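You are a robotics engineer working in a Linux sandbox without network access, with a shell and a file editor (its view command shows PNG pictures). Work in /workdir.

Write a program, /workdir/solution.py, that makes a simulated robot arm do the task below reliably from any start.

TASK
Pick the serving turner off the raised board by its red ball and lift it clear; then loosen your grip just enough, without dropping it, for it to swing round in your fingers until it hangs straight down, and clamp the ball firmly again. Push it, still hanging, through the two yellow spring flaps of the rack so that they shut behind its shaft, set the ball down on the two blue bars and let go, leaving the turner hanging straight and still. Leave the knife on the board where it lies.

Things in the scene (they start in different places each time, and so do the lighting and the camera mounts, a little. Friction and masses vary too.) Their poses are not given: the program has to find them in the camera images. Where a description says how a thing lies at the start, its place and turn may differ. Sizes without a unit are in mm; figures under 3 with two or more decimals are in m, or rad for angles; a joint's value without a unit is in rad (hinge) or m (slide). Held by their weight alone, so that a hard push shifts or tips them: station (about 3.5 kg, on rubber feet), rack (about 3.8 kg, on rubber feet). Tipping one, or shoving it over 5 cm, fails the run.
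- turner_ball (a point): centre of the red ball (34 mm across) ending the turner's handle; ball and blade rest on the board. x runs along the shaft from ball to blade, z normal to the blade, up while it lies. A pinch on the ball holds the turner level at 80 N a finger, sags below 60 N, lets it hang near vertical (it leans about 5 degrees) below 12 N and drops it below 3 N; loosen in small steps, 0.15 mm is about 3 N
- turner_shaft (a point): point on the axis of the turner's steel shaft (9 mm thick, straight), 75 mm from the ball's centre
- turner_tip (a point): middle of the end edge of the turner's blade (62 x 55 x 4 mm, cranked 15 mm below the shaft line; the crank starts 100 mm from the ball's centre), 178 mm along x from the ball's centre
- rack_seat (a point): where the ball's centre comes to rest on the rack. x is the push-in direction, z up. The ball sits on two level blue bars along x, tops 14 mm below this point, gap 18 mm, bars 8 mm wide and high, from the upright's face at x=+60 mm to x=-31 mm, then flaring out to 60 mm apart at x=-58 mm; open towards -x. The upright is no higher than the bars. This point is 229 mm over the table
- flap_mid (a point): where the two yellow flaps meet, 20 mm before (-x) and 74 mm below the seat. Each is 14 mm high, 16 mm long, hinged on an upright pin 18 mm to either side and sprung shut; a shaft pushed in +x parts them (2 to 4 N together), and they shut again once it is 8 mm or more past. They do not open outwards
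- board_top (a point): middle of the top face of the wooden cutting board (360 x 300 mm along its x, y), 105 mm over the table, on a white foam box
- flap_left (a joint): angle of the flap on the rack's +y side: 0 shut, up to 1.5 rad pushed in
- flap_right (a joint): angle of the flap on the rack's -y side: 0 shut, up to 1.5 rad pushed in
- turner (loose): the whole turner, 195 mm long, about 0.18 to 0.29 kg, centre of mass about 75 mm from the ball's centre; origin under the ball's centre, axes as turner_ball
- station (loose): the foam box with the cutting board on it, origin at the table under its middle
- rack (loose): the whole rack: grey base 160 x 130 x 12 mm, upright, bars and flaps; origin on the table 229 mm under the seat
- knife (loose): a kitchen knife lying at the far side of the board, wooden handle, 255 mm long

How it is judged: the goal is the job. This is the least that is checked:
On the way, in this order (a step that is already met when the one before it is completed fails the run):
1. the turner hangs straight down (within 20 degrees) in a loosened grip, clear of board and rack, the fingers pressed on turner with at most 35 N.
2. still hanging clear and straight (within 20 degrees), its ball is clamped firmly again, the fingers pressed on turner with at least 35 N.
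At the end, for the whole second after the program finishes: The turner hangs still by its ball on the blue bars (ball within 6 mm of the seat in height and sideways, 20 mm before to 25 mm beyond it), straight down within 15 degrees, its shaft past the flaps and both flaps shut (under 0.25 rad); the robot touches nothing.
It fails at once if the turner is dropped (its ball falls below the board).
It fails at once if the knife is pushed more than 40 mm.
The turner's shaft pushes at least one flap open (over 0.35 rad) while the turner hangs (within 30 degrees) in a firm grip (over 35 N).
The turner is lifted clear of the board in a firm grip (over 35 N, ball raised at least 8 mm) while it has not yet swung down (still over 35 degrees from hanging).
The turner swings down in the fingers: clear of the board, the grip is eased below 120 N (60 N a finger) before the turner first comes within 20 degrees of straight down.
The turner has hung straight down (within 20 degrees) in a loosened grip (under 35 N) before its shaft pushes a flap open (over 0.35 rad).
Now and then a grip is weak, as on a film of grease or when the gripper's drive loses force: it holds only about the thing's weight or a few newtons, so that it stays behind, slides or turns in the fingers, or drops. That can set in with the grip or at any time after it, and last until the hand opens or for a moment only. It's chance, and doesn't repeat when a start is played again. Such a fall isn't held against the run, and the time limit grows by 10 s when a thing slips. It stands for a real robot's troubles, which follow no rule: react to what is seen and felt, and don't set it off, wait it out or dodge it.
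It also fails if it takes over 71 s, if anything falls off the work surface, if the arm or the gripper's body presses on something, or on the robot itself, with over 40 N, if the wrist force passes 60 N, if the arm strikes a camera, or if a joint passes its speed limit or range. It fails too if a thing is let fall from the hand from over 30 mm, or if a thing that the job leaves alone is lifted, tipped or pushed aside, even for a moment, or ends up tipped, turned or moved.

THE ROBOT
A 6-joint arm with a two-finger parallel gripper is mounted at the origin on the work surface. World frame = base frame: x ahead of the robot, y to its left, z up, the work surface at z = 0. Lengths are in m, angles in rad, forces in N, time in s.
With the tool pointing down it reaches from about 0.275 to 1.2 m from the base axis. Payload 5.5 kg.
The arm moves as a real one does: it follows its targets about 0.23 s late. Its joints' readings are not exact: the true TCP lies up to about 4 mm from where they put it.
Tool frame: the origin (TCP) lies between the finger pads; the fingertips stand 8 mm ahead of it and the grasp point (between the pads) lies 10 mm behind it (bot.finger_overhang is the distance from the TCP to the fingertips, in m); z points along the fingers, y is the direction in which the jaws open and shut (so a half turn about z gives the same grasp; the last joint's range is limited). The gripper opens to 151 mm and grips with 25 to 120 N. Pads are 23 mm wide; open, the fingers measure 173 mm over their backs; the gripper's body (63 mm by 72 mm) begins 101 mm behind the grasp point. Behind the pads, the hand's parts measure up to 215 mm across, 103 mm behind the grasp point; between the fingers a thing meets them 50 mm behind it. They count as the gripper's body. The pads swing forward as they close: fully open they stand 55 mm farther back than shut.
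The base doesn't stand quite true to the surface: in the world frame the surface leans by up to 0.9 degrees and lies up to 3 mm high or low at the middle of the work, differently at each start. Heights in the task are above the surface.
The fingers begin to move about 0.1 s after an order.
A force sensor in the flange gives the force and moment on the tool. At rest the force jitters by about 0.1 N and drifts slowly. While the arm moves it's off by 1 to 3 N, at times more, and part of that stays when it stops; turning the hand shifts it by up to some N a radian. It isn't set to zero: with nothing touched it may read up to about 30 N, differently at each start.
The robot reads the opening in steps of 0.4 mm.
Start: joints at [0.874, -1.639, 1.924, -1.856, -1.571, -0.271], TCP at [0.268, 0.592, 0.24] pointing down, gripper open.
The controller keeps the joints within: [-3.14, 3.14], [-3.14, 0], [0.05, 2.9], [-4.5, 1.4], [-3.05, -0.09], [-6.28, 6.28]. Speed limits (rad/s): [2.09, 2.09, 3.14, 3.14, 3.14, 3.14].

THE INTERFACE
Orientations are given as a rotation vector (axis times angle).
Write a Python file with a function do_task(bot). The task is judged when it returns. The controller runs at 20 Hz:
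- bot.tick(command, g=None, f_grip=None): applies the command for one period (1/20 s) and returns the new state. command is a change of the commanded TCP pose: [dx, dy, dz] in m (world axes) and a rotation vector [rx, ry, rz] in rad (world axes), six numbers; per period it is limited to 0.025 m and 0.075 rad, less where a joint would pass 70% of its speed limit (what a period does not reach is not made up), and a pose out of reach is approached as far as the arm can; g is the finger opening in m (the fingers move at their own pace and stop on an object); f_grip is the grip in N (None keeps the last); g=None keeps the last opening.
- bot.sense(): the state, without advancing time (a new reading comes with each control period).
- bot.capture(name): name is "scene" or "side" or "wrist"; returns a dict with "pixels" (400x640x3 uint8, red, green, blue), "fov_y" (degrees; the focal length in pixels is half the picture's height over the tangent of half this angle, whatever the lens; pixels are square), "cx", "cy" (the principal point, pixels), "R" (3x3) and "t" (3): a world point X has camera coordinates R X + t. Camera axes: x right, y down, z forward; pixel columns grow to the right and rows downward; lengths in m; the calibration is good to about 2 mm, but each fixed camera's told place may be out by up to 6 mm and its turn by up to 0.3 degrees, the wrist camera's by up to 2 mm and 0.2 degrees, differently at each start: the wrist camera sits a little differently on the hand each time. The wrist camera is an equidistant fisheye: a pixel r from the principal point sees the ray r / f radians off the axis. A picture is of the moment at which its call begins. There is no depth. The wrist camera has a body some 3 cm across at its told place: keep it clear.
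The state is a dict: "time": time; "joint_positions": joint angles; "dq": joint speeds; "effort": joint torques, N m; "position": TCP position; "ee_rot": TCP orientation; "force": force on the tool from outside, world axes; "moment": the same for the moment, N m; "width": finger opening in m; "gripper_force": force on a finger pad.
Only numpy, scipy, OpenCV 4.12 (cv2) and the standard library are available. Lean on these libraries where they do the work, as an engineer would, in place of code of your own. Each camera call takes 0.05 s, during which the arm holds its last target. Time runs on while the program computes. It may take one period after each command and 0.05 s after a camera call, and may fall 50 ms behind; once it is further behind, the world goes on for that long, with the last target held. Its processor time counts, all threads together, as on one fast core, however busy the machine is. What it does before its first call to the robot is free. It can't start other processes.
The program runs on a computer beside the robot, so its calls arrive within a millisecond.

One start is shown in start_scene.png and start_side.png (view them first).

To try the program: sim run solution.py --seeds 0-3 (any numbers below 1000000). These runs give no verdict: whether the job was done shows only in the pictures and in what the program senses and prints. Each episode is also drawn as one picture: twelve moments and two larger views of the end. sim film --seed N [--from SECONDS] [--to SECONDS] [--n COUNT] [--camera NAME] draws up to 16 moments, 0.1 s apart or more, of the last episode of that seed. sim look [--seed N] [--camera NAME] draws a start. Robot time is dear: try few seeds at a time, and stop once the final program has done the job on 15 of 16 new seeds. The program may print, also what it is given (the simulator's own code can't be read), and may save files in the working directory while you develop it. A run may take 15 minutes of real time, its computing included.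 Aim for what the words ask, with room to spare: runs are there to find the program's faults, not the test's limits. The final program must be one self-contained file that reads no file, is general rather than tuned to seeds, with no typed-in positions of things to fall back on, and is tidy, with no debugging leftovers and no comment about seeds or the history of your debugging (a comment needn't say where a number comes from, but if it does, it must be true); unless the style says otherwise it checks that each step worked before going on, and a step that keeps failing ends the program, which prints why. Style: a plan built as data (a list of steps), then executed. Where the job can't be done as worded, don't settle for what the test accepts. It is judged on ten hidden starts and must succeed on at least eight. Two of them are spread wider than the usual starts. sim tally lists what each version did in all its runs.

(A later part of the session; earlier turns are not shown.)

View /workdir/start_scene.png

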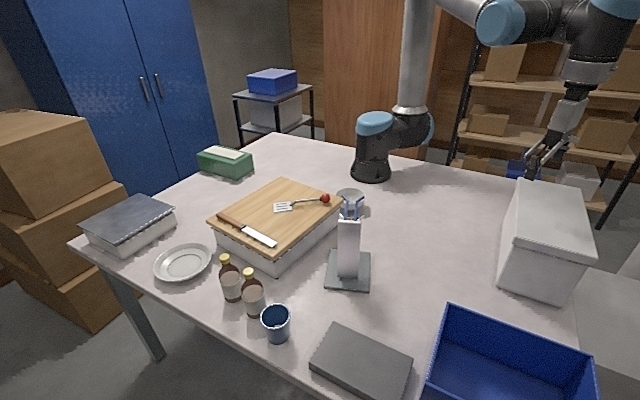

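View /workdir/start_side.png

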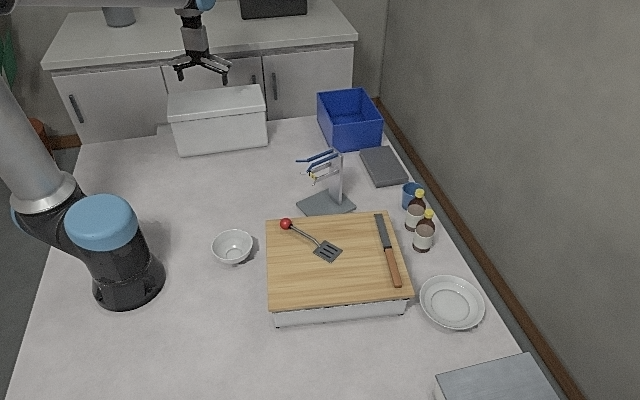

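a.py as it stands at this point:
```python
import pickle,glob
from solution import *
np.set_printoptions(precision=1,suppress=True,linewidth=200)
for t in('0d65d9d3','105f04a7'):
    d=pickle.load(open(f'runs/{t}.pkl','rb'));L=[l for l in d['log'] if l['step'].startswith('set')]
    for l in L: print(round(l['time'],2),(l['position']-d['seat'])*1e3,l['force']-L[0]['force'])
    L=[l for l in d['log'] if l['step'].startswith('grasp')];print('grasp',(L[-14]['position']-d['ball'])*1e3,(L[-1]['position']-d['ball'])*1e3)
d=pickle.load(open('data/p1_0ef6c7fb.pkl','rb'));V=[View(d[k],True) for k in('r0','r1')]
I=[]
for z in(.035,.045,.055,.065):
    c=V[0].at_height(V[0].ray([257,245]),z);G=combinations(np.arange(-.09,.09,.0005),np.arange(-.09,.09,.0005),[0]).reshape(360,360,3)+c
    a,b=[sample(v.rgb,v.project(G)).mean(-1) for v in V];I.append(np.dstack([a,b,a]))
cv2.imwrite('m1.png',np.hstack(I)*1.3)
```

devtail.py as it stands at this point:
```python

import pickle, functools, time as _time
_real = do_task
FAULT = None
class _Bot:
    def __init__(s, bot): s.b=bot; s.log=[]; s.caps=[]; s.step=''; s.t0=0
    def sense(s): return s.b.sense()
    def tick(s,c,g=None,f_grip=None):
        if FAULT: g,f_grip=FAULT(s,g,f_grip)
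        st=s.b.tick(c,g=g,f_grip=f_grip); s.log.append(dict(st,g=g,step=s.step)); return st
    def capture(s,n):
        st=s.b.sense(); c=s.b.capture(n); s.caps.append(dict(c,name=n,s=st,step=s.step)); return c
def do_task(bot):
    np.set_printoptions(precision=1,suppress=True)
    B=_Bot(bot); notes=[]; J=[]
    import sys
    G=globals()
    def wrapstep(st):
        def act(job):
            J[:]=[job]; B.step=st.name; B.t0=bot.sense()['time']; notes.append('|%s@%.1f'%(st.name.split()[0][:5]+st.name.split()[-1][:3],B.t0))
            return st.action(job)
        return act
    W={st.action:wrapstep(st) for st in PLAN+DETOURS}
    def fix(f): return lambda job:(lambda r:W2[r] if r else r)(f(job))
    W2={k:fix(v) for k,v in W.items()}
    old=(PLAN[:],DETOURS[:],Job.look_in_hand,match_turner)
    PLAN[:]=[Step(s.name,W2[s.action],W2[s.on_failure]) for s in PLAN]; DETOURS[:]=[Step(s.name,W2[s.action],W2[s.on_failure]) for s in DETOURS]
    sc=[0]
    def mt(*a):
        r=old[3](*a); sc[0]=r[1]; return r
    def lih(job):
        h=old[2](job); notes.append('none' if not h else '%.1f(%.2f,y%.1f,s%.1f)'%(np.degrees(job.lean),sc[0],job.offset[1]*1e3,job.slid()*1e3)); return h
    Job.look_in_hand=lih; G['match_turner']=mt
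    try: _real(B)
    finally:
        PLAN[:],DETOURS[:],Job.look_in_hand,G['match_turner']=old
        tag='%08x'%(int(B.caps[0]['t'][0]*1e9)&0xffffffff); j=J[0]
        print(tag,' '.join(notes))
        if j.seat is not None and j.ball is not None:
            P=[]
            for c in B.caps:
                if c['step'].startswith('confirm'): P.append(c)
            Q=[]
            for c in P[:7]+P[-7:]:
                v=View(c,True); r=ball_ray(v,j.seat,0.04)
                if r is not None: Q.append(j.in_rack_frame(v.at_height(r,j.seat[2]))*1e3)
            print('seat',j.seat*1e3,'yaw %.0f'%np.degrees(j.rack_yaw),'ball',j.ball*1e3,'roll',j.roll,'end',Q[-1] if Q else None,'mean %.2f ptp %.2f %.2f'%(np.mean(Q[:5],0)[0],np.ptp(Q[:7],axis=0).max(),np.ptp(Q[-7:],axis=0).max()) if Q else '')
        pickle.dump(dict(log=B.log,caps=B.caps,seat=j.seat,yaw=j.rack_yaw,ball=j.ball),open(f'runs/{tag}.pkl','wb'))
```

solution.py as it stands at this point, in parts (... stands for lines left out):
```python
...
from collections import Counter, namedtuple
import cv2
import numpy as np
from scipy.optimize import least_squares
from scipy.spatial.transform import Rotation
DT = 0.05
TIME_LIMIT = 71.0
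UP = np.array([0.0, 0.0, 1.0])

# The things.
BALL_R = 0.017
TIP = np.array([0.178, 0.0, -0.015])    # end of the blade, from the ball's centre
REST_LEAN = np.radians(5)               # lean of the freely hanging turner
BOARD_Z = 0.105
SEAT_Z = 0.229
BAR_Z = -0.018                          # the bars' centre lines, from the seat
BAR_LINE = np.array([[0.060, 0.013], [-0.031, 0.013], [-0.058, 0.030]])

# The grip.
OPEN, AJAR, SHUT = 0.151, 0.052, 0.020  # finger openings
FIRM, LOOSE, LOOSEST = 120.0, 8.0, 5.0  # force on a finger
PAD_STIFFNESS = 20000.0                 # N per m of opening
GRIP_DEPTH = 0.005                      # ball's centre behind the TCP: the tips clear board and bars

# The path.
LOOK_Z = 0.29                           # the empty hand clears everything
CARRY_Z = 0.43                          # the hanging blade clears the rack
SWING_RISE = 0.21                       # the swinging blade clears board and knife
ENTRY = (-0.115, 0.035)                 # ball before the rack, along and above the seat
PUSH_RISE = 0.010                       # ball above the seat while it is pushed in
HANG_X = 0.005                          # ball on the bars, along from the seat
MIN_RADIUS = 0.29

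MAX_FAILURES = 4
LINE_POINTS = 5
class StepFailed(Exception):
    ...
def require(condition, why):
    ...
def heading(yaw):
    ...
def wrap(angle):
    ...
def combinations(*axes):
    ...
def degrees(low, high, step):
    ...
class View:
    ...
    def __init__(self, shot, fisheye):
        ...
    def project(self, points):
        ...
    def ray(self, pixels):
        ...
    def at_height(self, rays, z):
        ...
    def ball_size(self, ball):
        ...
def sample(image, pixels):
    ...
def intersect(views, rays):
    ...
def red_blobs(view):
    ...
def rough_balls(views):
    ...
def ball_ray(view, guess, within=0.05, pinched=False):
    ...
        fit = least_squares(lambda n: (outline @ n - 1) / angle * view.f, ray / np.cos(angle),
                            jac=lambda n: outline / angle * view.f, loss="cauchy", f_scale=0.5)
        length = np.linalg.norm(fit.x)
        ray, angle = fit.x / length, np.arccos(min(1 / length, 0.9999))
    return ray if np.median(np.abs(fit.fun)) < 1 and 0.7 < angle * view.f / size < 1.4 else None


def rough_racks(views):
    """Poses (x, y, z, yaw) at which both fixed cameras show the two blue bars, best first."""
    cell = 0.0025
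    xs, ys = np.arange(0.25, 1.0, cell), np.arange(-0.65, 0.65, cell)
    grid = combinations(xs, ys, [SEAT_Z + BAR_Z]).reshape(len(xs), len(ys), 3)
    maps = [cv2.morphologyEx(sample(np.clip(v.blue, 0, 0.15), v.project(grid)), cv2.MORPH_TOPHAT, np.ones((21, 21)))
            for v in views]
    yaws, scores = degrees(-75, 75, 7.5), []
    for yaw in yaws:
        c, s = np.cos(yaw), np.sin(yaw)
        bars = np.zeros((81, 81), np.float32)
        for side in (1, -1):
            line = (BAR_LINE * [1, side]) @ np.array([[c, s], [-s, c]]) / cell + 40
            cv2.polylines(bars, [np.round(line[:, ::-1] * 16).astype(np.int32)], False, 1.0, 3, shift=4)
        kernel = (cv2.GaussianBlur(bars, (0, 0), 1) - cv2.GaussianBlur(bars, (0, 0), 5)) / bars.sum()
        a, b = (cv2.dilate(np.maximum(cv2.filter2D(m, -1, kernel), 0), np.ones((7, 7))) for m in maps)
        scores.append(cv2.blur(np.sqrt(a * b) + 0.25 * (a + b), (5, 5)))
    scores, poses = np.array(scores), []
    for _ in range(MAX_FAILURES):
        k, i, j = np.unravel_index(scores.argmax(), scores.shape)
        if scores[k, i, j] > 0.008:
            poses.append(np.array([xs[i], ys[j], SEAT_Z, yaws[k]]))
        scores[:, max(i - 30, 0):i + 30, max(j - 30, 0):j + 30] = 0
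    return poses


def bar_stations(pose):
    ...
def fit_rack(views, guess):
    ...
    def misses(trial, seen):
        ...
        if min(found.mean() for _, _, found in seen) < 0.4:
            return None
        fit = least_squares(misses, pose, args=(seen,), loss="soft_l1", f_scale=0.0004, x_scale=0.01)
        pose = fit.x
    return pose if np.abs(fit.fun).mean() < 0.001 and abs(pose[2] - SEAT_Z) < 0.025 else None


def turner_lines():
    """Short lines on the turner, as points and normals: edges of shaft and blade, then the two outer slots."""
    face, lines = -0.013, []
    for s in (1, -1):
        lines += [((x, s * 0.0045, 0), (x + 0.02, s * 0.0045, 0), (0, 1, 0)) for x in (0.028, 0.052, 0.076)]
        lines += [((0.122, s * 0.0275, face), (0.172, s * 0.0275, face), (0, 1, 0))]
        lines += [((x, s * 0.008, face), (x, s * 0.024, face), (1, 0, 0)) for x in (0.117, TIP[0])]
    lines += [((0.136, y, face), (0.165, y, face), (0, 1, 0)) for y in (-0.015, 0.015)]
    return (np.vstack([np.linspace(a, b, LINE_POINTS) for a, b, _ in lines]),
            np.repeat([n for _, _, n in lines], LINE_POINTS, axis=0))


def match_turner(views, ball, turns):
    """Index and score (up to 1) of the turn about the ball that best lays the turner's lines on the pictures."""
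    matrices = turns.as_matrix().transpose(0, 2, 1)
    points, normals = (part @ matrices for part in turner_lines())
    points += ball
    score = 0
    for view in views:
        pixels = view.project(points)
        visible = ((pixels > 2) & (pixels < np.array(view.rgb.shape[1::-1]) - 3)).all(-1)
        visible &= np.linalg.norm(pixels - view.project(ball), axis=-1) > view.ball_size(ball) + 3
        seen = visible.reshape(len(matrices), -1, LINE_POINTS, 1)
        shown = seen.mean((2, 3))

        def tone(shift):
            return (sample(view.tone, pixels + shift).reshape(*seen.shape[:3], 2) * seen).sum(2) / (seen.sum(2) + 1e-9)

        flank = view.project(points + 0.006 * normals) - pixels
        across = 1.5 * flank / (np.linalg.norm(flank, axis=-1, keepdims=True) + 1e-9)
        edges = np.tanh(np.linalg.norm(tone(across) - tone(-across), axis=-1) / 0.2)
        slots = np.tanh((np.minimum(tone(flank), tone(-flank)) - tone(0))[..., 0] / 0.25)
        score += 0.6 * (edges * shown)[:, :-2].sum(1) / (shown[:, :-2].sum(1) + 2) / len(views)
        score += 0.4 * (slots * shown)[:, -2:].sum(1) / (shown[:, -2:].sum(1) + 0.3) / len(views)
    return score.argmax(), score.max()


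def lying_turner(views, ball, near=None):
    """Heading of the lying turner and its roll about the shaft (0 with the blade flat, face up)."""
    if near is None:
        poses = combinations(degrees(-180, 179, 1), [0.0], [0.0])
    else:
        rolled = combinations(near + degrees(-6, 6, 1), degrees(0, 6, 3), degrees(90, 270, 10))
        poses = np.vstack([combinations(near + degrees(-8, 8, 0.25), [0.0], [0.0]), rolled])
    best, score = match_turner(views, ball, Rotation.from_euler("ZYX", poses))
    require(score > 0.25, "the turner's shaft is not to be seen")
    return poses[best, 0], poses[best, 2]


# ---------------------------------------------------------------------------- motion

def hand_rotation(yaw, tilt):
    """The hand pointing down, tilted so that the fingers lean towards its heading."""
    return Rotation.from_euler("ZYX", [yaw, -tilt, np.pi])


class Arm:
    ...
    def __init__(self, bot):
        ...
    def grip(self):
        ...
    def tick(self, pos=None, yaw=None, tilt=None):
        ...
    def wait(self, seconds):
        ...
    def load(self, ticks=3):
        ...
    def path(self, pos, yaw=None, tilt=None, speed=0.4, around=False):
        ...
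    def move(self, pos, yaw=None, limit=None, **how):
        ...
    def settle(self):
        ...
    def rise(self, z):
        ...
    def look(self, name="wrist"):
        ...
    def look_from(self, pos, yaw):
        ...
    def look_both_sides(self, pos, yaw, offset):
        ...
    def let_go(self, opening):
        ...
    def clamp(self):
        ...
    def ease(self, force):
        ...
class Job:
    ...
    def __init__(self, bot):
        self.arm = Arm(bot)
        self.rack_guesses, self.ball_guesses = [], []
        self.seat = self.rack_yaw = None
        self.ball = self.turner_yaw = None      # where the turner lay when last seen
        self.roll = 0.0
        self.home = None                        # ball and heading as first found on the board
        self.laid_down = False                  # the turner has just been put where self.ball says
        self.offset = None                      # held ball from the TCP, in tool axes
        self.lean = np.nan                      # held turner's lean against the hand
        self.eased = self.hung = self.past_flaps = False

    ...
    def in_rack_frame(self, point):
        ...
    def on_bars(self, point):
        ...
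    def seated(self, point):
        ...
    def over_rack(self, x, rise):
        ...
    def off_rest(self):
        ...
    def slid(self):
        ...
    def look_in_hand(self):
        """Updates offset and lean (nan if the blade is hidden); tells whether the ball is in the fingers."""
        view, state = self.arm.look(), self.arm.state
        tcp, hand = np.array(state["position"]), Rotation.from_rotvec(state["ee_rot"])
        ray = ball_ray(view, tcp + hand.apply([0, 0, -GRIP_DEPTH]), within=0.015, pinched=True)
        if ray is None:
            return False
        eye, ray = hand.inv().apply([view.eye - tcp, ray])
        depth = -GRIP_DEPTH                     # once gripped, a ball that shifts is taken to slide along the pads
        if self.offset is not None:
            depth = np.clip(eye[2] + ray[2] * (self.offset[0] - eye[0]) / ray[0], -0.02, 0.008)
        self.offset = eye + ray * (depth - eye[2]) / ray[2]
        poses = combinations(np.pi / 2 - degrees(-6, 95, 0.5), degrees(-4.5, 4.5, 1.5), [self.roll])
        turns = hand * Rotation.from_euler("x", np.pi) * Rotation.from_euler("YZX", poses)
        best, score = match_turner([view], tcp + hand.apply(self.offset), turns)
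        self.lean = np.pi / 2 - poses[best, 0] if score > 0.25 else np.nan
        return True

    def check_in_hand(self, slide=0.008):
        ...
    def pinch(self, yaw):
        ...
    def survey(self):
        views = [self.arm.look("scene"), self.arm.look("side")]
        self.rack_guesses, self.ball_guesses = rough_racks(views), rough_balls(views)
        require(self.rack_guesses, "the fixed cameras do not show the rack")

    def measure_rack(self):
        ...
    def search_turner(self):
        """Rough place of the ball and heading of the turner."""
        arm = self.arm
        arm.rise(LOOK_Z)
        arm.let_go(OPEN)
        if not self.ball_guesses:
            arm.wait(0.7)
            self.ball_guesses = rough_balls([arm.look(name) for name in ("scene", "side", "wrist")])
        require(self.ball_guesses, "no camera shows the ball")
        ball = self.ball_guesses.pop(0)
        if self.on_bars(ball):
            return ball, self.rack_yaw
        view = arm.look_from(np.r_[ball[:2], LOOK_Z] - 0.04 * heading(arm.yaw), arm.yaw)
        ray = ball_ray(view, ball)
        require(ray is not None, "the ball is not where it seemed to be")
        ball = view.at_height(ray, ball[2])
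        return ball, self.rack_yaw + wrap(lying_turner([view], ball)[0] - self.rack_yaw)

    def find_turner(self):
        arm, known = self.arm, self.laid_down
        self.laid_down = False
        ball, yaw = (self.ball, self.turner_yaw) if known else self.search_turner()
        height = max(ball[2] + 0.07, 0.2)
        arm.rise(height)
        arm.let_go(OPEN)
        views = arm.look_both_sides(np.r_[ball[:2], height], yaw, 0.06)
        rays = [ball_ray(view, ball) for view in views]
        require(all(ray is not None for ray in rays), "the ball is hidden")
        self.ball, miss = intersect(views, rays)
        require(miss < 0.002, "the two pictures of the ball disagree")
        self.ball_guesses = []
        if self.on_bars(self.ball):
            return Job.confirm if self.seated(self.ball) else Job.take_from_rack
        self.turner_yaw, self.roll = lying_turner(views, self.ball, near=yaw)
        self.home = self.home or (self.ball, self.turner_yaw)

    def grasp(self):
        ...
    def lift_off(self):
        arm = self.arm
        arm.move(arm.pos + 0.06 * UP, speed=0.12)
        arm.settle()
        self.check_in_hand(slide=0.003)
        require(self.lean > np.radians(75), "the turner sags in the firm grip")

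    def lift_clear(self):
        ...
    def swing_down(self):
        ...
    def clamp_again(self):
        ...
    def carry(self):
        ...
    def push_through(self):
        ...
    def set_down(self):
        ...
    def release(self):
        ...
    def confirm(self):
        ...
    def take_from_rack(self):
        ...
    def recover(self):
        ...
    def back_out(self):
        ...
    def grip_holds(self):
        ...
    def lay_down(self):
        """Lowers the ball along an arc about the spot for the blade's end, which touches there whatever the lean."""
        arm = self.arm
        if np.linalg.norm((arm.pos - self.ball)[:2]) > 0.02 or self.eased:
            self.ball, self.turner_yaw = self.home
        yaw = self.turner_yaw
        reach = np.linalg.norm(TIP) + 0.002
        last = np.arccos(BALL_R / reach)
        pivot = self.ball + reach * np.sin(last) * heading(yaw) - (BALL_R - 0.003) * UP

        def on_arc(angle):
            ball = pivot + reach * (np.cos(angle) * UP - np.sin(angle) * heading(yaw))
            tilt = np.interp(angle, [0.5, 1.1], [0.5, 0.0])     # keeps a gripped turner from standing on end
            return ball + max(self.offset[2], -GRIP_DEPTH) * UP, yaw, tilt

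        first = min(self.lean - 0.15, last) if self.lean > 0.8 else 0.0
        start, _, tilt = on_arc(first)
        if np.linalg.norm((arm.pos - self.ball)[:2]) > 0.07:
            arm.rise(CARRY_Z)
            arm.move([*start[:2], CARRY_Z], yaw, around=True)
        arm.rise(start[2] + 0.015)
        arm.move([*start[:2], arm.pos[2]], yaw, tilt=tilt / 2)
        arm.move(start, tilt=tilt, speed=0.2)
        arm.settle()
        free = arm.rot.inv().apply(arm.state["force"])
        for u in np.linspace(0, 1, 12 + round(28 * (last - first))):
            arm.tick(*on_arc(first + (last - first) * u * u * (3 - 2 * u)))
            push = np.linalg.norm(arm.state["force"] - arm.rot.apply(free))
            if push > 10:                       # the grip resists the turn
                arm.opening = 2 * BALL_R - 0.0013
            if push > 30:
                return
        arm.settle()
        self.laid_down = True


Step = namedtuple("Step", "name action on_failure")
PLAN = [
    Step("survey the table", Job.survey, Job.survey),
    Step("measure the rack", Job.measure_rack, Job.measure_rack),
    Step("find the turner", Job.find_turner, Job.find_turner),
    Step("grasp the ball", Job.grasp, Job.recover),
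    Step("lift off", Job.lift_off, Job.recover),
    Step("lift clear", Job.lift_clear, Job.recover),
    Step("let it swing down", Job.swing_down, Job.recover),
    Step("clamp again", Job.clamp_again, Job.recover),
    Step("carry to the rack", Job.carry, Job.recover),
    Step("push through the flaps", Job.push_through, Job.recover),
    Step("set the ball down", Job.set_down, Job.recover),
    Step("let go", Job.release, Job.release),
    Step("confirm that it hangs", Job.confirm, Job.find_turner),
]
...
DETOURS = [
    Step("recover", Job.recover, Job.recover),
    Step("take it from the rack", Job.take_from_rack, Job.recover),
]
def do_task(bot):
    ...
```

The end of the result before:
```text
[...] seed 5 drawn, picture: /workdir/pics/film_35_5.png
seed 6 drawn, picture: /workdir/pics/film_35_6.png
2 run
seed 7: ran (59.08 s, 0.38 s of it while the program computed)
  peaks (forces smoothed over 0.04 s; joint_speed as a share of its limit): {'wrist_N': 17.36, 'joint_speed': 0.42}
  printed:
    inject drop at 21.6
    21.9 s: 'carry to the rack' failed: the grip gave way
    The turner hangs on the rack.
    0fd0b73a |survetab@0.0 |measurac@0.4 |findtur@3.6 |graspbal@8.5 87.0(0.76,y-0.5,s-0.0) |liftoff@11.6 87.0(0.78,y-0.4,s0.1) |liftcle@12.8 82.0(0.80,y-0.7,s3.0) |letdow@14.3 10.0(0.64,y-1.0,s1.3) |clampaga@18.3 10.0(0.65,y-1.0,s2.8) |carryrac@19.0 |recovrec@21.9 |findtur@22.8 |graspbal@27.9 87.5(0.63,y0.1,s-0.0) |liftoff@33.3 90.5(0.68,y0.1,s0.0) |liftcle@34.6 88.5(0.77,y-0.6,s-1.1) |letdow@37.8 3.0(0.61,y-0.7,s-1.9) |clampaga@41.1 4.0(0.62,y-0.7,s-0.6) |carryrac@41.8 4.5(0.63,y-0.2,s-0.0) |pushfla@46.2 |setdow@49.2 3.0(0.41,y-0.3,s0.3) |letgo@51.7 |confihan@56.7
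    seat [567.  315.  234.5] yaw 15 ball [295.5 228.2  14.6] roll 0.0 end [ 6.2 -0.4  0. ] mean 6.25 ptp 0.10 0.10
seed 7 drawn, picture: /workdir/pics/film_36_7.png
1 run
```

```bash
cd /workdir; sim film --seed 5 --from 18 --to 20.2 --n 8 --camera side;  sim film --seed 6 --from 18.8 --to 21 --n 8 --camera side
```

View /workdir/pics/film_35_5.png

View /workdir/pics/film_35_6.png

```text
picture: /workdir/pics/part_0_5.png
picture: /workdir/pics/part_1_6.png
```

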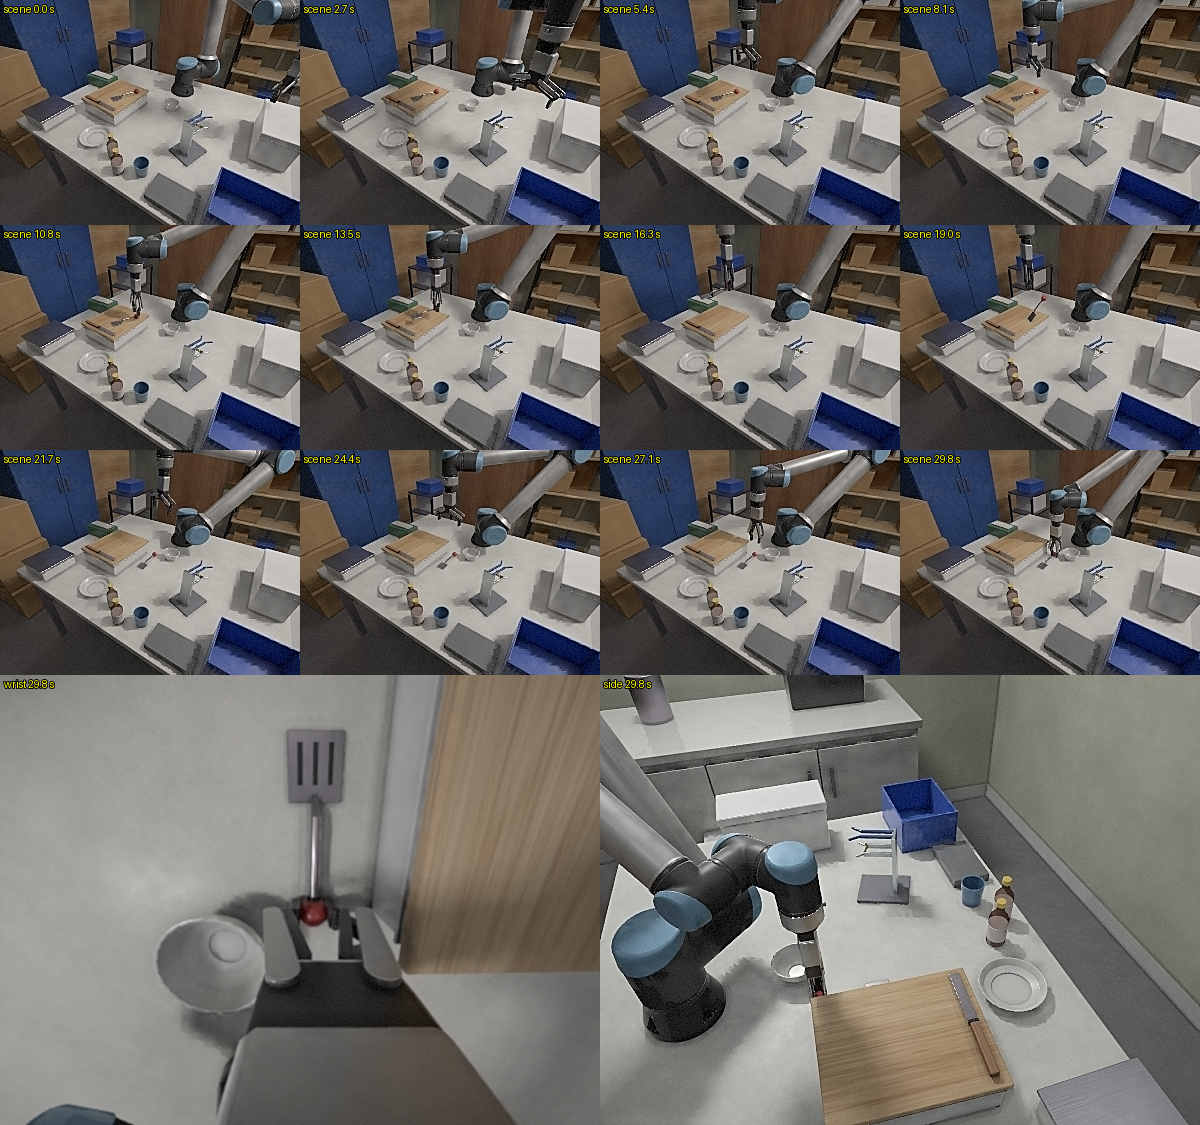

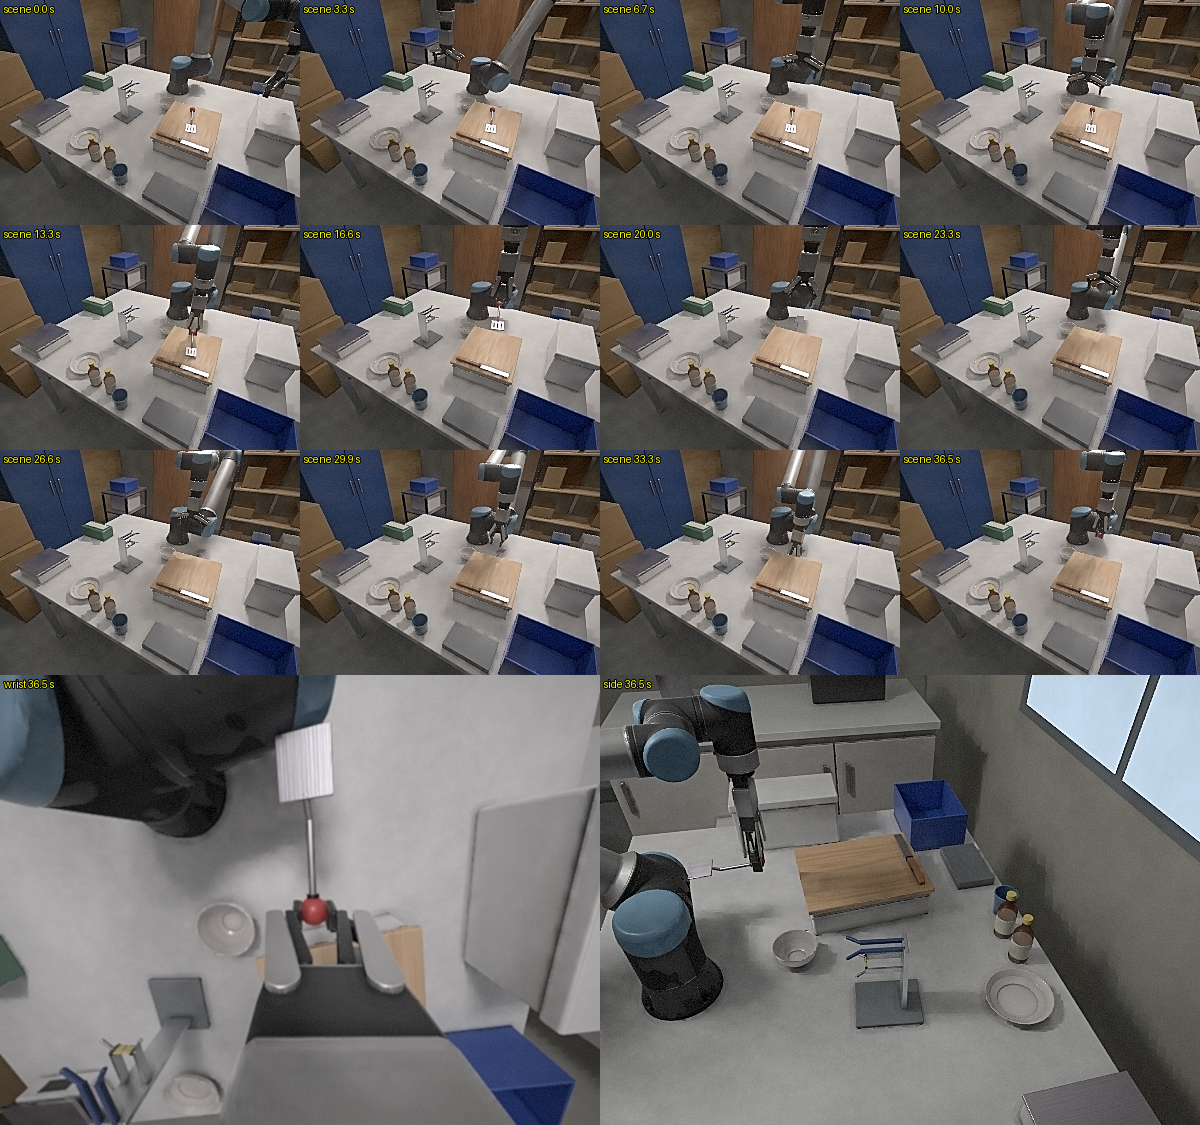

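```bash
cd /workdir; cp runs/0e2435a9.pkl data/flip.pkl; cat > a.py <<'E'
import pickle,glob
from solution import *
np.set_printoptions(precision=1,suppress=True,linewidth=200)
d=pickle.load(open('runs/107cf8ac.pkl','rb'))
for l in d['log'][-12:]: print(round(l['time'],2),(l['position']-d['ball'])*1e3,l['force'],l['moment'])
d=pickle.load(open('data/flip.pkl','rb'));C=[c for c in d['caps'] if c['s']['time']>20 and c['name']=='wrist']
V=[View(c,True) for c in C if c['step'].startswith('find')][-2:]
P=combinations(degrees(-180,180,1),[.12],degrees(157,203,46));b,s=match_turner(V,d['ball'],Rotation.from_euler('ZYX',P));print(np.degrees(P[b]),s)
P=combinations(P[b,0]+degrees(-4,4,.5),degrees(0,12,1.5),degrees(120,240,5));b,s=match_turner(V,d['ball'],Rotation.from_euler('ZYX',P));print(np.degrees(P[b]),s)
cv2.imwrite('m1.png',np.hstack([c['pixels'][:300,200:480,::-1] for c in C]))
# board centre
I=[]
for f in sorted(glob.glob('data/st_*.pkl')):
    d=pickle.load(open(f,'rb'));V=[View(d[n],False) for n in('scene','side')]
    xs,ys=np.arange(.15,1,.005),np.arange(-.7,.7,.005);G=combinations(xs,ys,[BOARD_Z]).reshape(len(xs),len(ys),3)
    m=[-sample(v.blue,v.project(G)) for v in V]
    I.append(np.dstack([(m[0]>.06)*255,(m[1]>.06)*255,np.clip(np.minimum(*m)*1500,0,255)]).astype(np.uint8))
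I.append(I[0]*0);cv2.imwrite('m2.png',np.vstack([np.hstack(I[k:k+5]) for k in(0,5,10)]))
E
python3 a.py
```

View /workdir/m1.png

View /workdir/m2.png

```text
29.22 [-0.   0.  -2.6] [  6.3 -11.2  -1.8] [-0.8 -0.4  0. ]
29.27 [-0.   0.  -3.3] [  6.2 -11.1  -1.8] [-0.8 -0.4  0. ]
29.32 [-0.   0.  -3.9] [  6.1 -11.1  -1.7] [-0.8 -0.4  0. ]
29.37 [-0.   0.  -4.3] [  5.9 -11.1  -1.7] [-0.8 -0.4  0. ]
29.42 [-0.   0.  -4.5] [  6.  -11.4  -1.9] [-0.8 -0.4  0. ]
29.47 [-0.   0.  -4.7] [  5.9 -11.3  -2.1] [-0.8 -0.4  0. ]
29.52 [-0.   0.  -4.8] [  5.9 -11.3  -1.8] [-0.8 -0.4  0. ]
29.57 [-0.   0.  -4.9] [  5.9 -11.4  -1.6] [-0.8 -0.4  0. ]
29.62 [ 0.  -0.  -4.9] [  5.8 -11.4  -1.6] [-0.8 -0.4  0. ]
29.67 [-0.  0. -5.] [  5.8 -11.3  -1.8] [-0.8 -0.4  0. ]
29.72 [-0.  0. -5.] [  5.8 -11.2  -1.7] [-0.8 -0.4  0. ]
29.77 [ 0.2  0.8 -4.8] [-15.   23.7  59.2] [14.2  7.7  0.5]
[171.    6.9 203. ] 0.2999249085535721
[170.5   4.5 190. ] 0.3568515610088917
```

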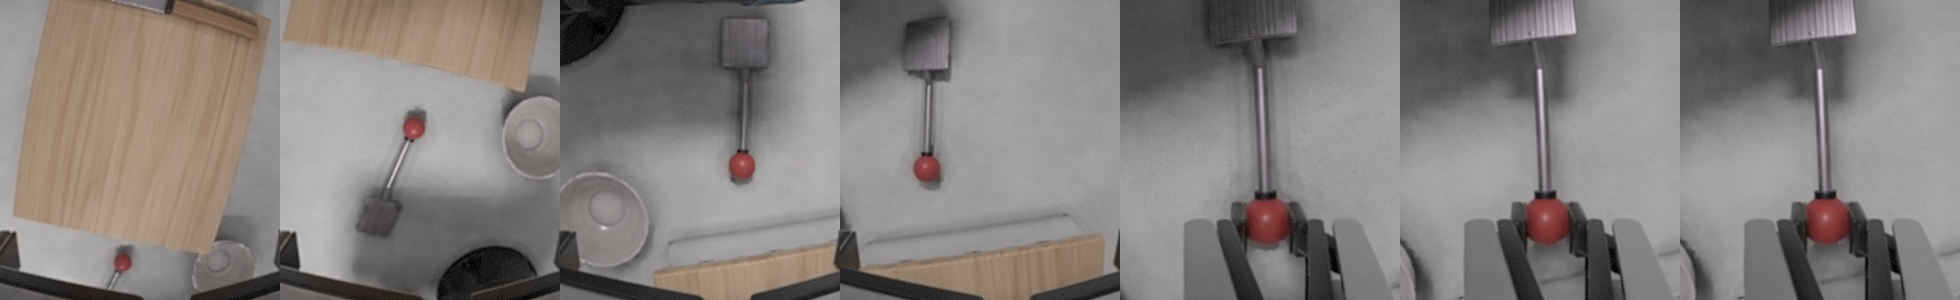

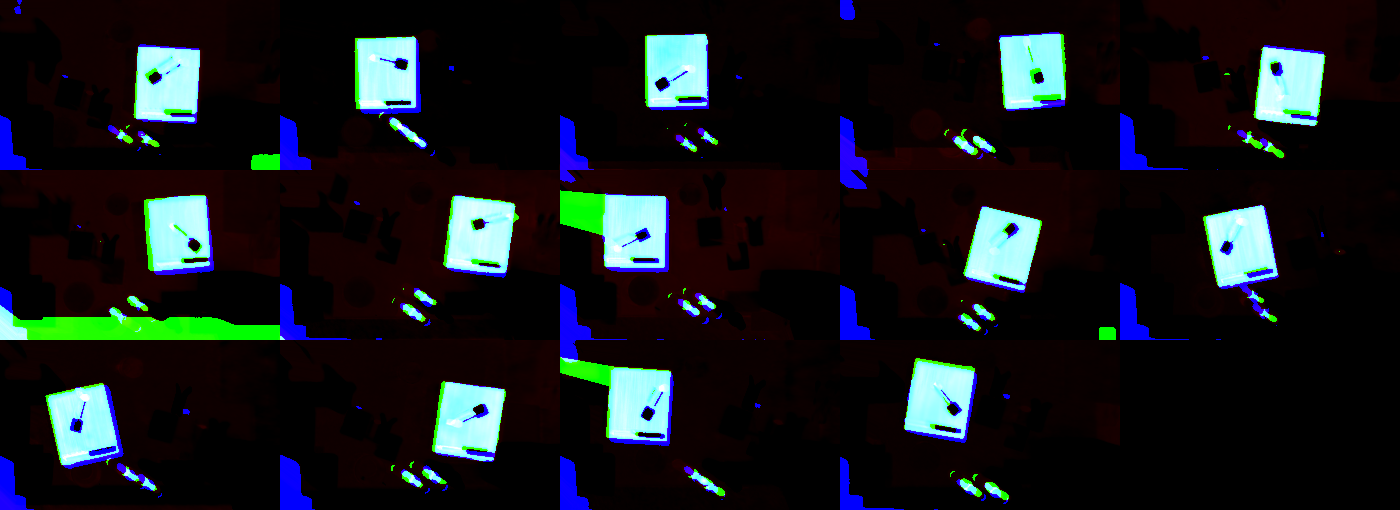

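```bash
cd /workdir; python3 - <<'E'
s=open('solution.py').read()
def rep(a,b,n=1):
    global s
    assert s.count(a)==n,(a,s.count(a))
    s=s.replace(a,b)
rep('''def rough_racks(views):''','''def board_middle(views):
    """Middle of the board's top: where a board-sized patch is most wood-coloured in both fixed cameras."""
    cell = 0.005
    xs, ys = np.arange(0.1, 1.1, cell), np.arange(-0.75, 0.75, cell)
    grid = combinations(xs, ys, [BOARD_Z]).reshape(len(xs), len(ys), 3)
    warmth = np.minimum(*(-sample(v.blue, v.project(grid)) for v in views))
    level = 0.6 * cv2.blur(warmth, (41, 41))[20:-20, 20:-20].max()
    wood = cv2.morphologyEx((warmth > level).astype(np.uint8), cv2.MORPH_OPEN, np.ones((3, 3)))
    wood = cv2.morphologyEx(cv2.morphologyEx(wood, cv2.MORPH_CLOSE, np.ones((15, 15))), cv2.MORPH_OPEN, np.ones((21, 21)))
    _, _, stats, centres = cv2.connectedComponentsWithStats(wood)
    misfit = np.abs(stats[:, cv2.CC_STAT_AREA] * cell ** 2 / BOARD_AREA - 1)
    require(misfit.min() < 0.4, "the fixed cameras do not show the board")
    return grid[0, 0] + cell * np.r_[centres[misfit.argmin()][::-1], 0]


def rough_racks(views):''')
rep("where a board-sized patch is most wood-coloured in both","the board-sized patch that is wood-coloured in both")
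rep("BOARD_Z = 0.105\n","BOARD_Z, BOARD_AREA = 0.105, 0.36 * 0.30\n")
rep("def turner_lines():","def turner_lines(face_up):")
rep("face, lines = -0.013, []","face, lines = (-0.013 if face_up else -0.017), []")
rep("def match_turner(views, ball, turns):","def match_turner(views, ball, turns, face_up):")
rep("in turner_lines())\n    points += ball\n    score = 0\n","in turner_lines(face_up))\n    points += ball\n    score, slot_weight = 0, (0.4 if face_up else 0.0)       # the slots show on the face only\n")
rep("score += 0.6 * (edges","score += (1 - slot_weight) * (edges")
rep("score += 0.4 * (slots","score += slot_weight * (slots")
a=s.index("def lying_turner");b=s.index("# ---------------------------------------------------------------------------- motion")
s=s[:a]+'''def lying_turner(views, ball, yaws):
    """Heading of the lying turner and its roll about the shaft: 0 face up, about pi after a fall on its face."""
    flat = combinations(yaws, [0.0], [0.0])
    best, score = match_turner(views, ball, Rotation.from_euler("ZYX", flat), face_up=True)
    if score > 0.55:
        return flat[best, 0], 0.0
    flipped = combinations(yaws, degrees(4, 7, 3), degrees(155, 205, 10))
    other, other_score = match_turner(views, ball, Rotation.from_euler("ZYX", flipped), face_up=False)
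    require(max(score, other_score) > 0.35, "the turner's shaft is not to be seen")
    return (flat[best, 0], 0.0) if score > 0.8 * other_score else (flipped[other, 0], flipped[other, 2])


'''+s[b:]
rep("lying_turner([view], ball)[0]","lying_turner([view], ball, degrees(-180, 179, 1))[0]")
rep("lying_turner(views, self.ball, near=yaw)","lying_turner(views, self.ball, yaw + degrees(-15, 15, 0.25))")
rep("hand.apply(self.offset), turns)","hand.apply(self.offset), turns, face_up=self.roll == 0)")
rep("        self.home = self.home or (self.ball, self.turner_yaw)\n","")
rep("        self.home = None                        # ball and heading as first found on the board\n","")
rep("        self.seat = self.rack_yaw = None\n","        self.board = self.seat = self.rack_yaw = None\n")
rep('''        require(self.rack_guesses, "the fixed cameras do not show the rack")
''','''        require(self.rack_guesses, "the fixed cameras do not show the rack")
        self.board = board_middle(views)
''')
rep('''        self.turner_yaw, self.roll = lying_turner(views, self.ball, yaw + degrees(-15, 15, 0.25))
''','''        self.turner_yaw, self.roll = lying_turner(views, self.ball, yaw + degrees(-15, 15, 0.25))
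        if abs(self.ball[2] - BALL_R - self.board[2]) < 0.02:
            self.board[2] = self.ball[2] - BALL_R
''')
rep('''        arm = self.arm
        ball, yaw = self.home
        spot = ball + 0.05 * heading(yaw) + SWING_RISE * UP
        if np.linalg.norm(self.ball - ball) > 0.03:
            arm.rise(spot[2])
            arm.move(spot, yaw, around=True)
        arm.move(spot, speed=0.25)
''','''        """Ends over the board's middle, where the swing has room and a fall would end on the board."""
        arm = self.arm
        spot = self.board + 0.04 * heading(self.rack_yaw) + SWING_RISE * UP
        if self.ball[2] < BOARD_Z:              # fallen on the table: the blade is turned away from the arm first
            arm.rise(BOARD_Z + 0.07)
            arm.move(np.r_[arm.pos[:2] * (1 + 0.08 / np.linalg.norm(arm.pos[:2])), arm.pos[2]])
        arm.rise(spot[2] - 0.05)
        arm.move(spot, self.rack_yaw, around=True)
''')
rep("SWING_RISE = 0.21                       # the swinging blade clears board and knife","SWING_RISE = 0.215                      # over the board: the swinging blade clears it and the knife")
rep('''        arm = self.arm
        if np.linalg.norm((arm.pos - self.ball)[:2]) > 0.02 or self.eased:
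            self.ball, self.turner_yaw = self.home
''','''        arm = self.arm
        if self.eased or arm.pos[2] > BOARD_Z + 0.15:
            self.ball = self.board - 0.12 * heading(self.rack_yaw) + BALL_R * UP
            self.turner_yaw = self.rack_yaw
''')
rep('''        if np.linalg.norm((arm.pos - self.ball)[:2]) > 0.07:
            arm.rise(CARRY_Z)
            arm.move([*start[:2], CARRY_Z], yaw, around=True)
        arm.rise(start[2] + 0.015)
        arm.move([*start[:2], arm.pos[2]], yaw, tilt=tilt / 2)
''','''        by_rack = np.linalg.norm((arm.pos - self.board)[:2]) > 0.2 and self.eased
        arm.rise(CARRY_Z if by_rack else start[2] + 0.03)
        arm.move([*start[:2], arm.pos[2]], yaw, tilt=tilt / 2, around=True)
''')
rep('''            arm.move(np.r_[arm.pos[:2] * (1 + 0.08 / np.linalg.norm(arm.pos[:2])), arm.pos[2]])
''','''XX''')
rep('''        if self.ball[2] < BOARD_Z:              # fallen on the table: the blade is turned away from the arm first
            arm.rise(BOARD_Z + 0.07)
XX''','')
rep("OPEN, AJAR, SHUT = 0.151, 0.052,","OPEN, AJAR, SHUT = 0.151, 0.050,")
open('solution.py','w').write(s)
s=open('devtail.py').read()
rep("def mt(*a):\n        r=old[3](*a)","def mt(*a,**k):\n        r=old[3](*a,**k)")
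open('devtail.py','w').write(s)
E
cat > a.py <<'E'
import pickle,glob,time
from solution import *
import solution
np.set_printoptions(precision=3,suppress=True,linewidth=200)
for f in sorted(glob.glob('data/st_*.pkl')):
    d=pickle.load(open(f,'rb'));V=[View(d[n],False) for n in('scene','side')];print(board_middle(V),end='')
mt=solution.match_turner
def m2(*a,**k):
    r=mt(*a,**k);print('%.2f'%r[1],end=' ');return r
solution.match_turner=m2
d=pickle.load(open('data/flip.pkl','rb'));C=[c for c in d['caps'] if c['s']['time']>20 and c['name']=='wrist']
V=[View(c,True) for c in C];print()
t=time.process_time();y=lying_turner(V[1:2],d['ball'],degrees(-180,179,1));print(np.degrees(y),time.process_time()-t);y=lying_turner(V[2:4],d['ball'],y[0]+degrees(-15,15,.25));print(np.degrees(y))
class A:pass
j=Job.__new__(Job);j.arm=A();j.roll=y[1];j.offset=None
for c in C[4:]:
    j.arm.look=lambda:View(c,True);j.arm.state=c['s'];j.look_in_hand();print(np.degrees(j.lean))
E
python3 a.py
```

```text
[0.568 0.136 0.105][ 0.506 -0.17   0.105][ 0.502 -0.117  0.105][0.495 0.255 0.105][0.58  0.146 0.105][0.463 0.195 0.105][0.475 0.299 0.105][ 0.454 -0.327  0.105][0.539 0.113 0.105][ 0.529 -0.094  0.105][ 0.563 -0.292  0.105][0.554 0.246 0.105][ 0.468 -0.307  0.105][ 0.45  -0.204  0.105]
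0.26 0.57 [172. 165.] 0.152782411
0.29 0.63 [175. 175.]
0.62 85.5
0.63 84.0
0.63 84.5
```

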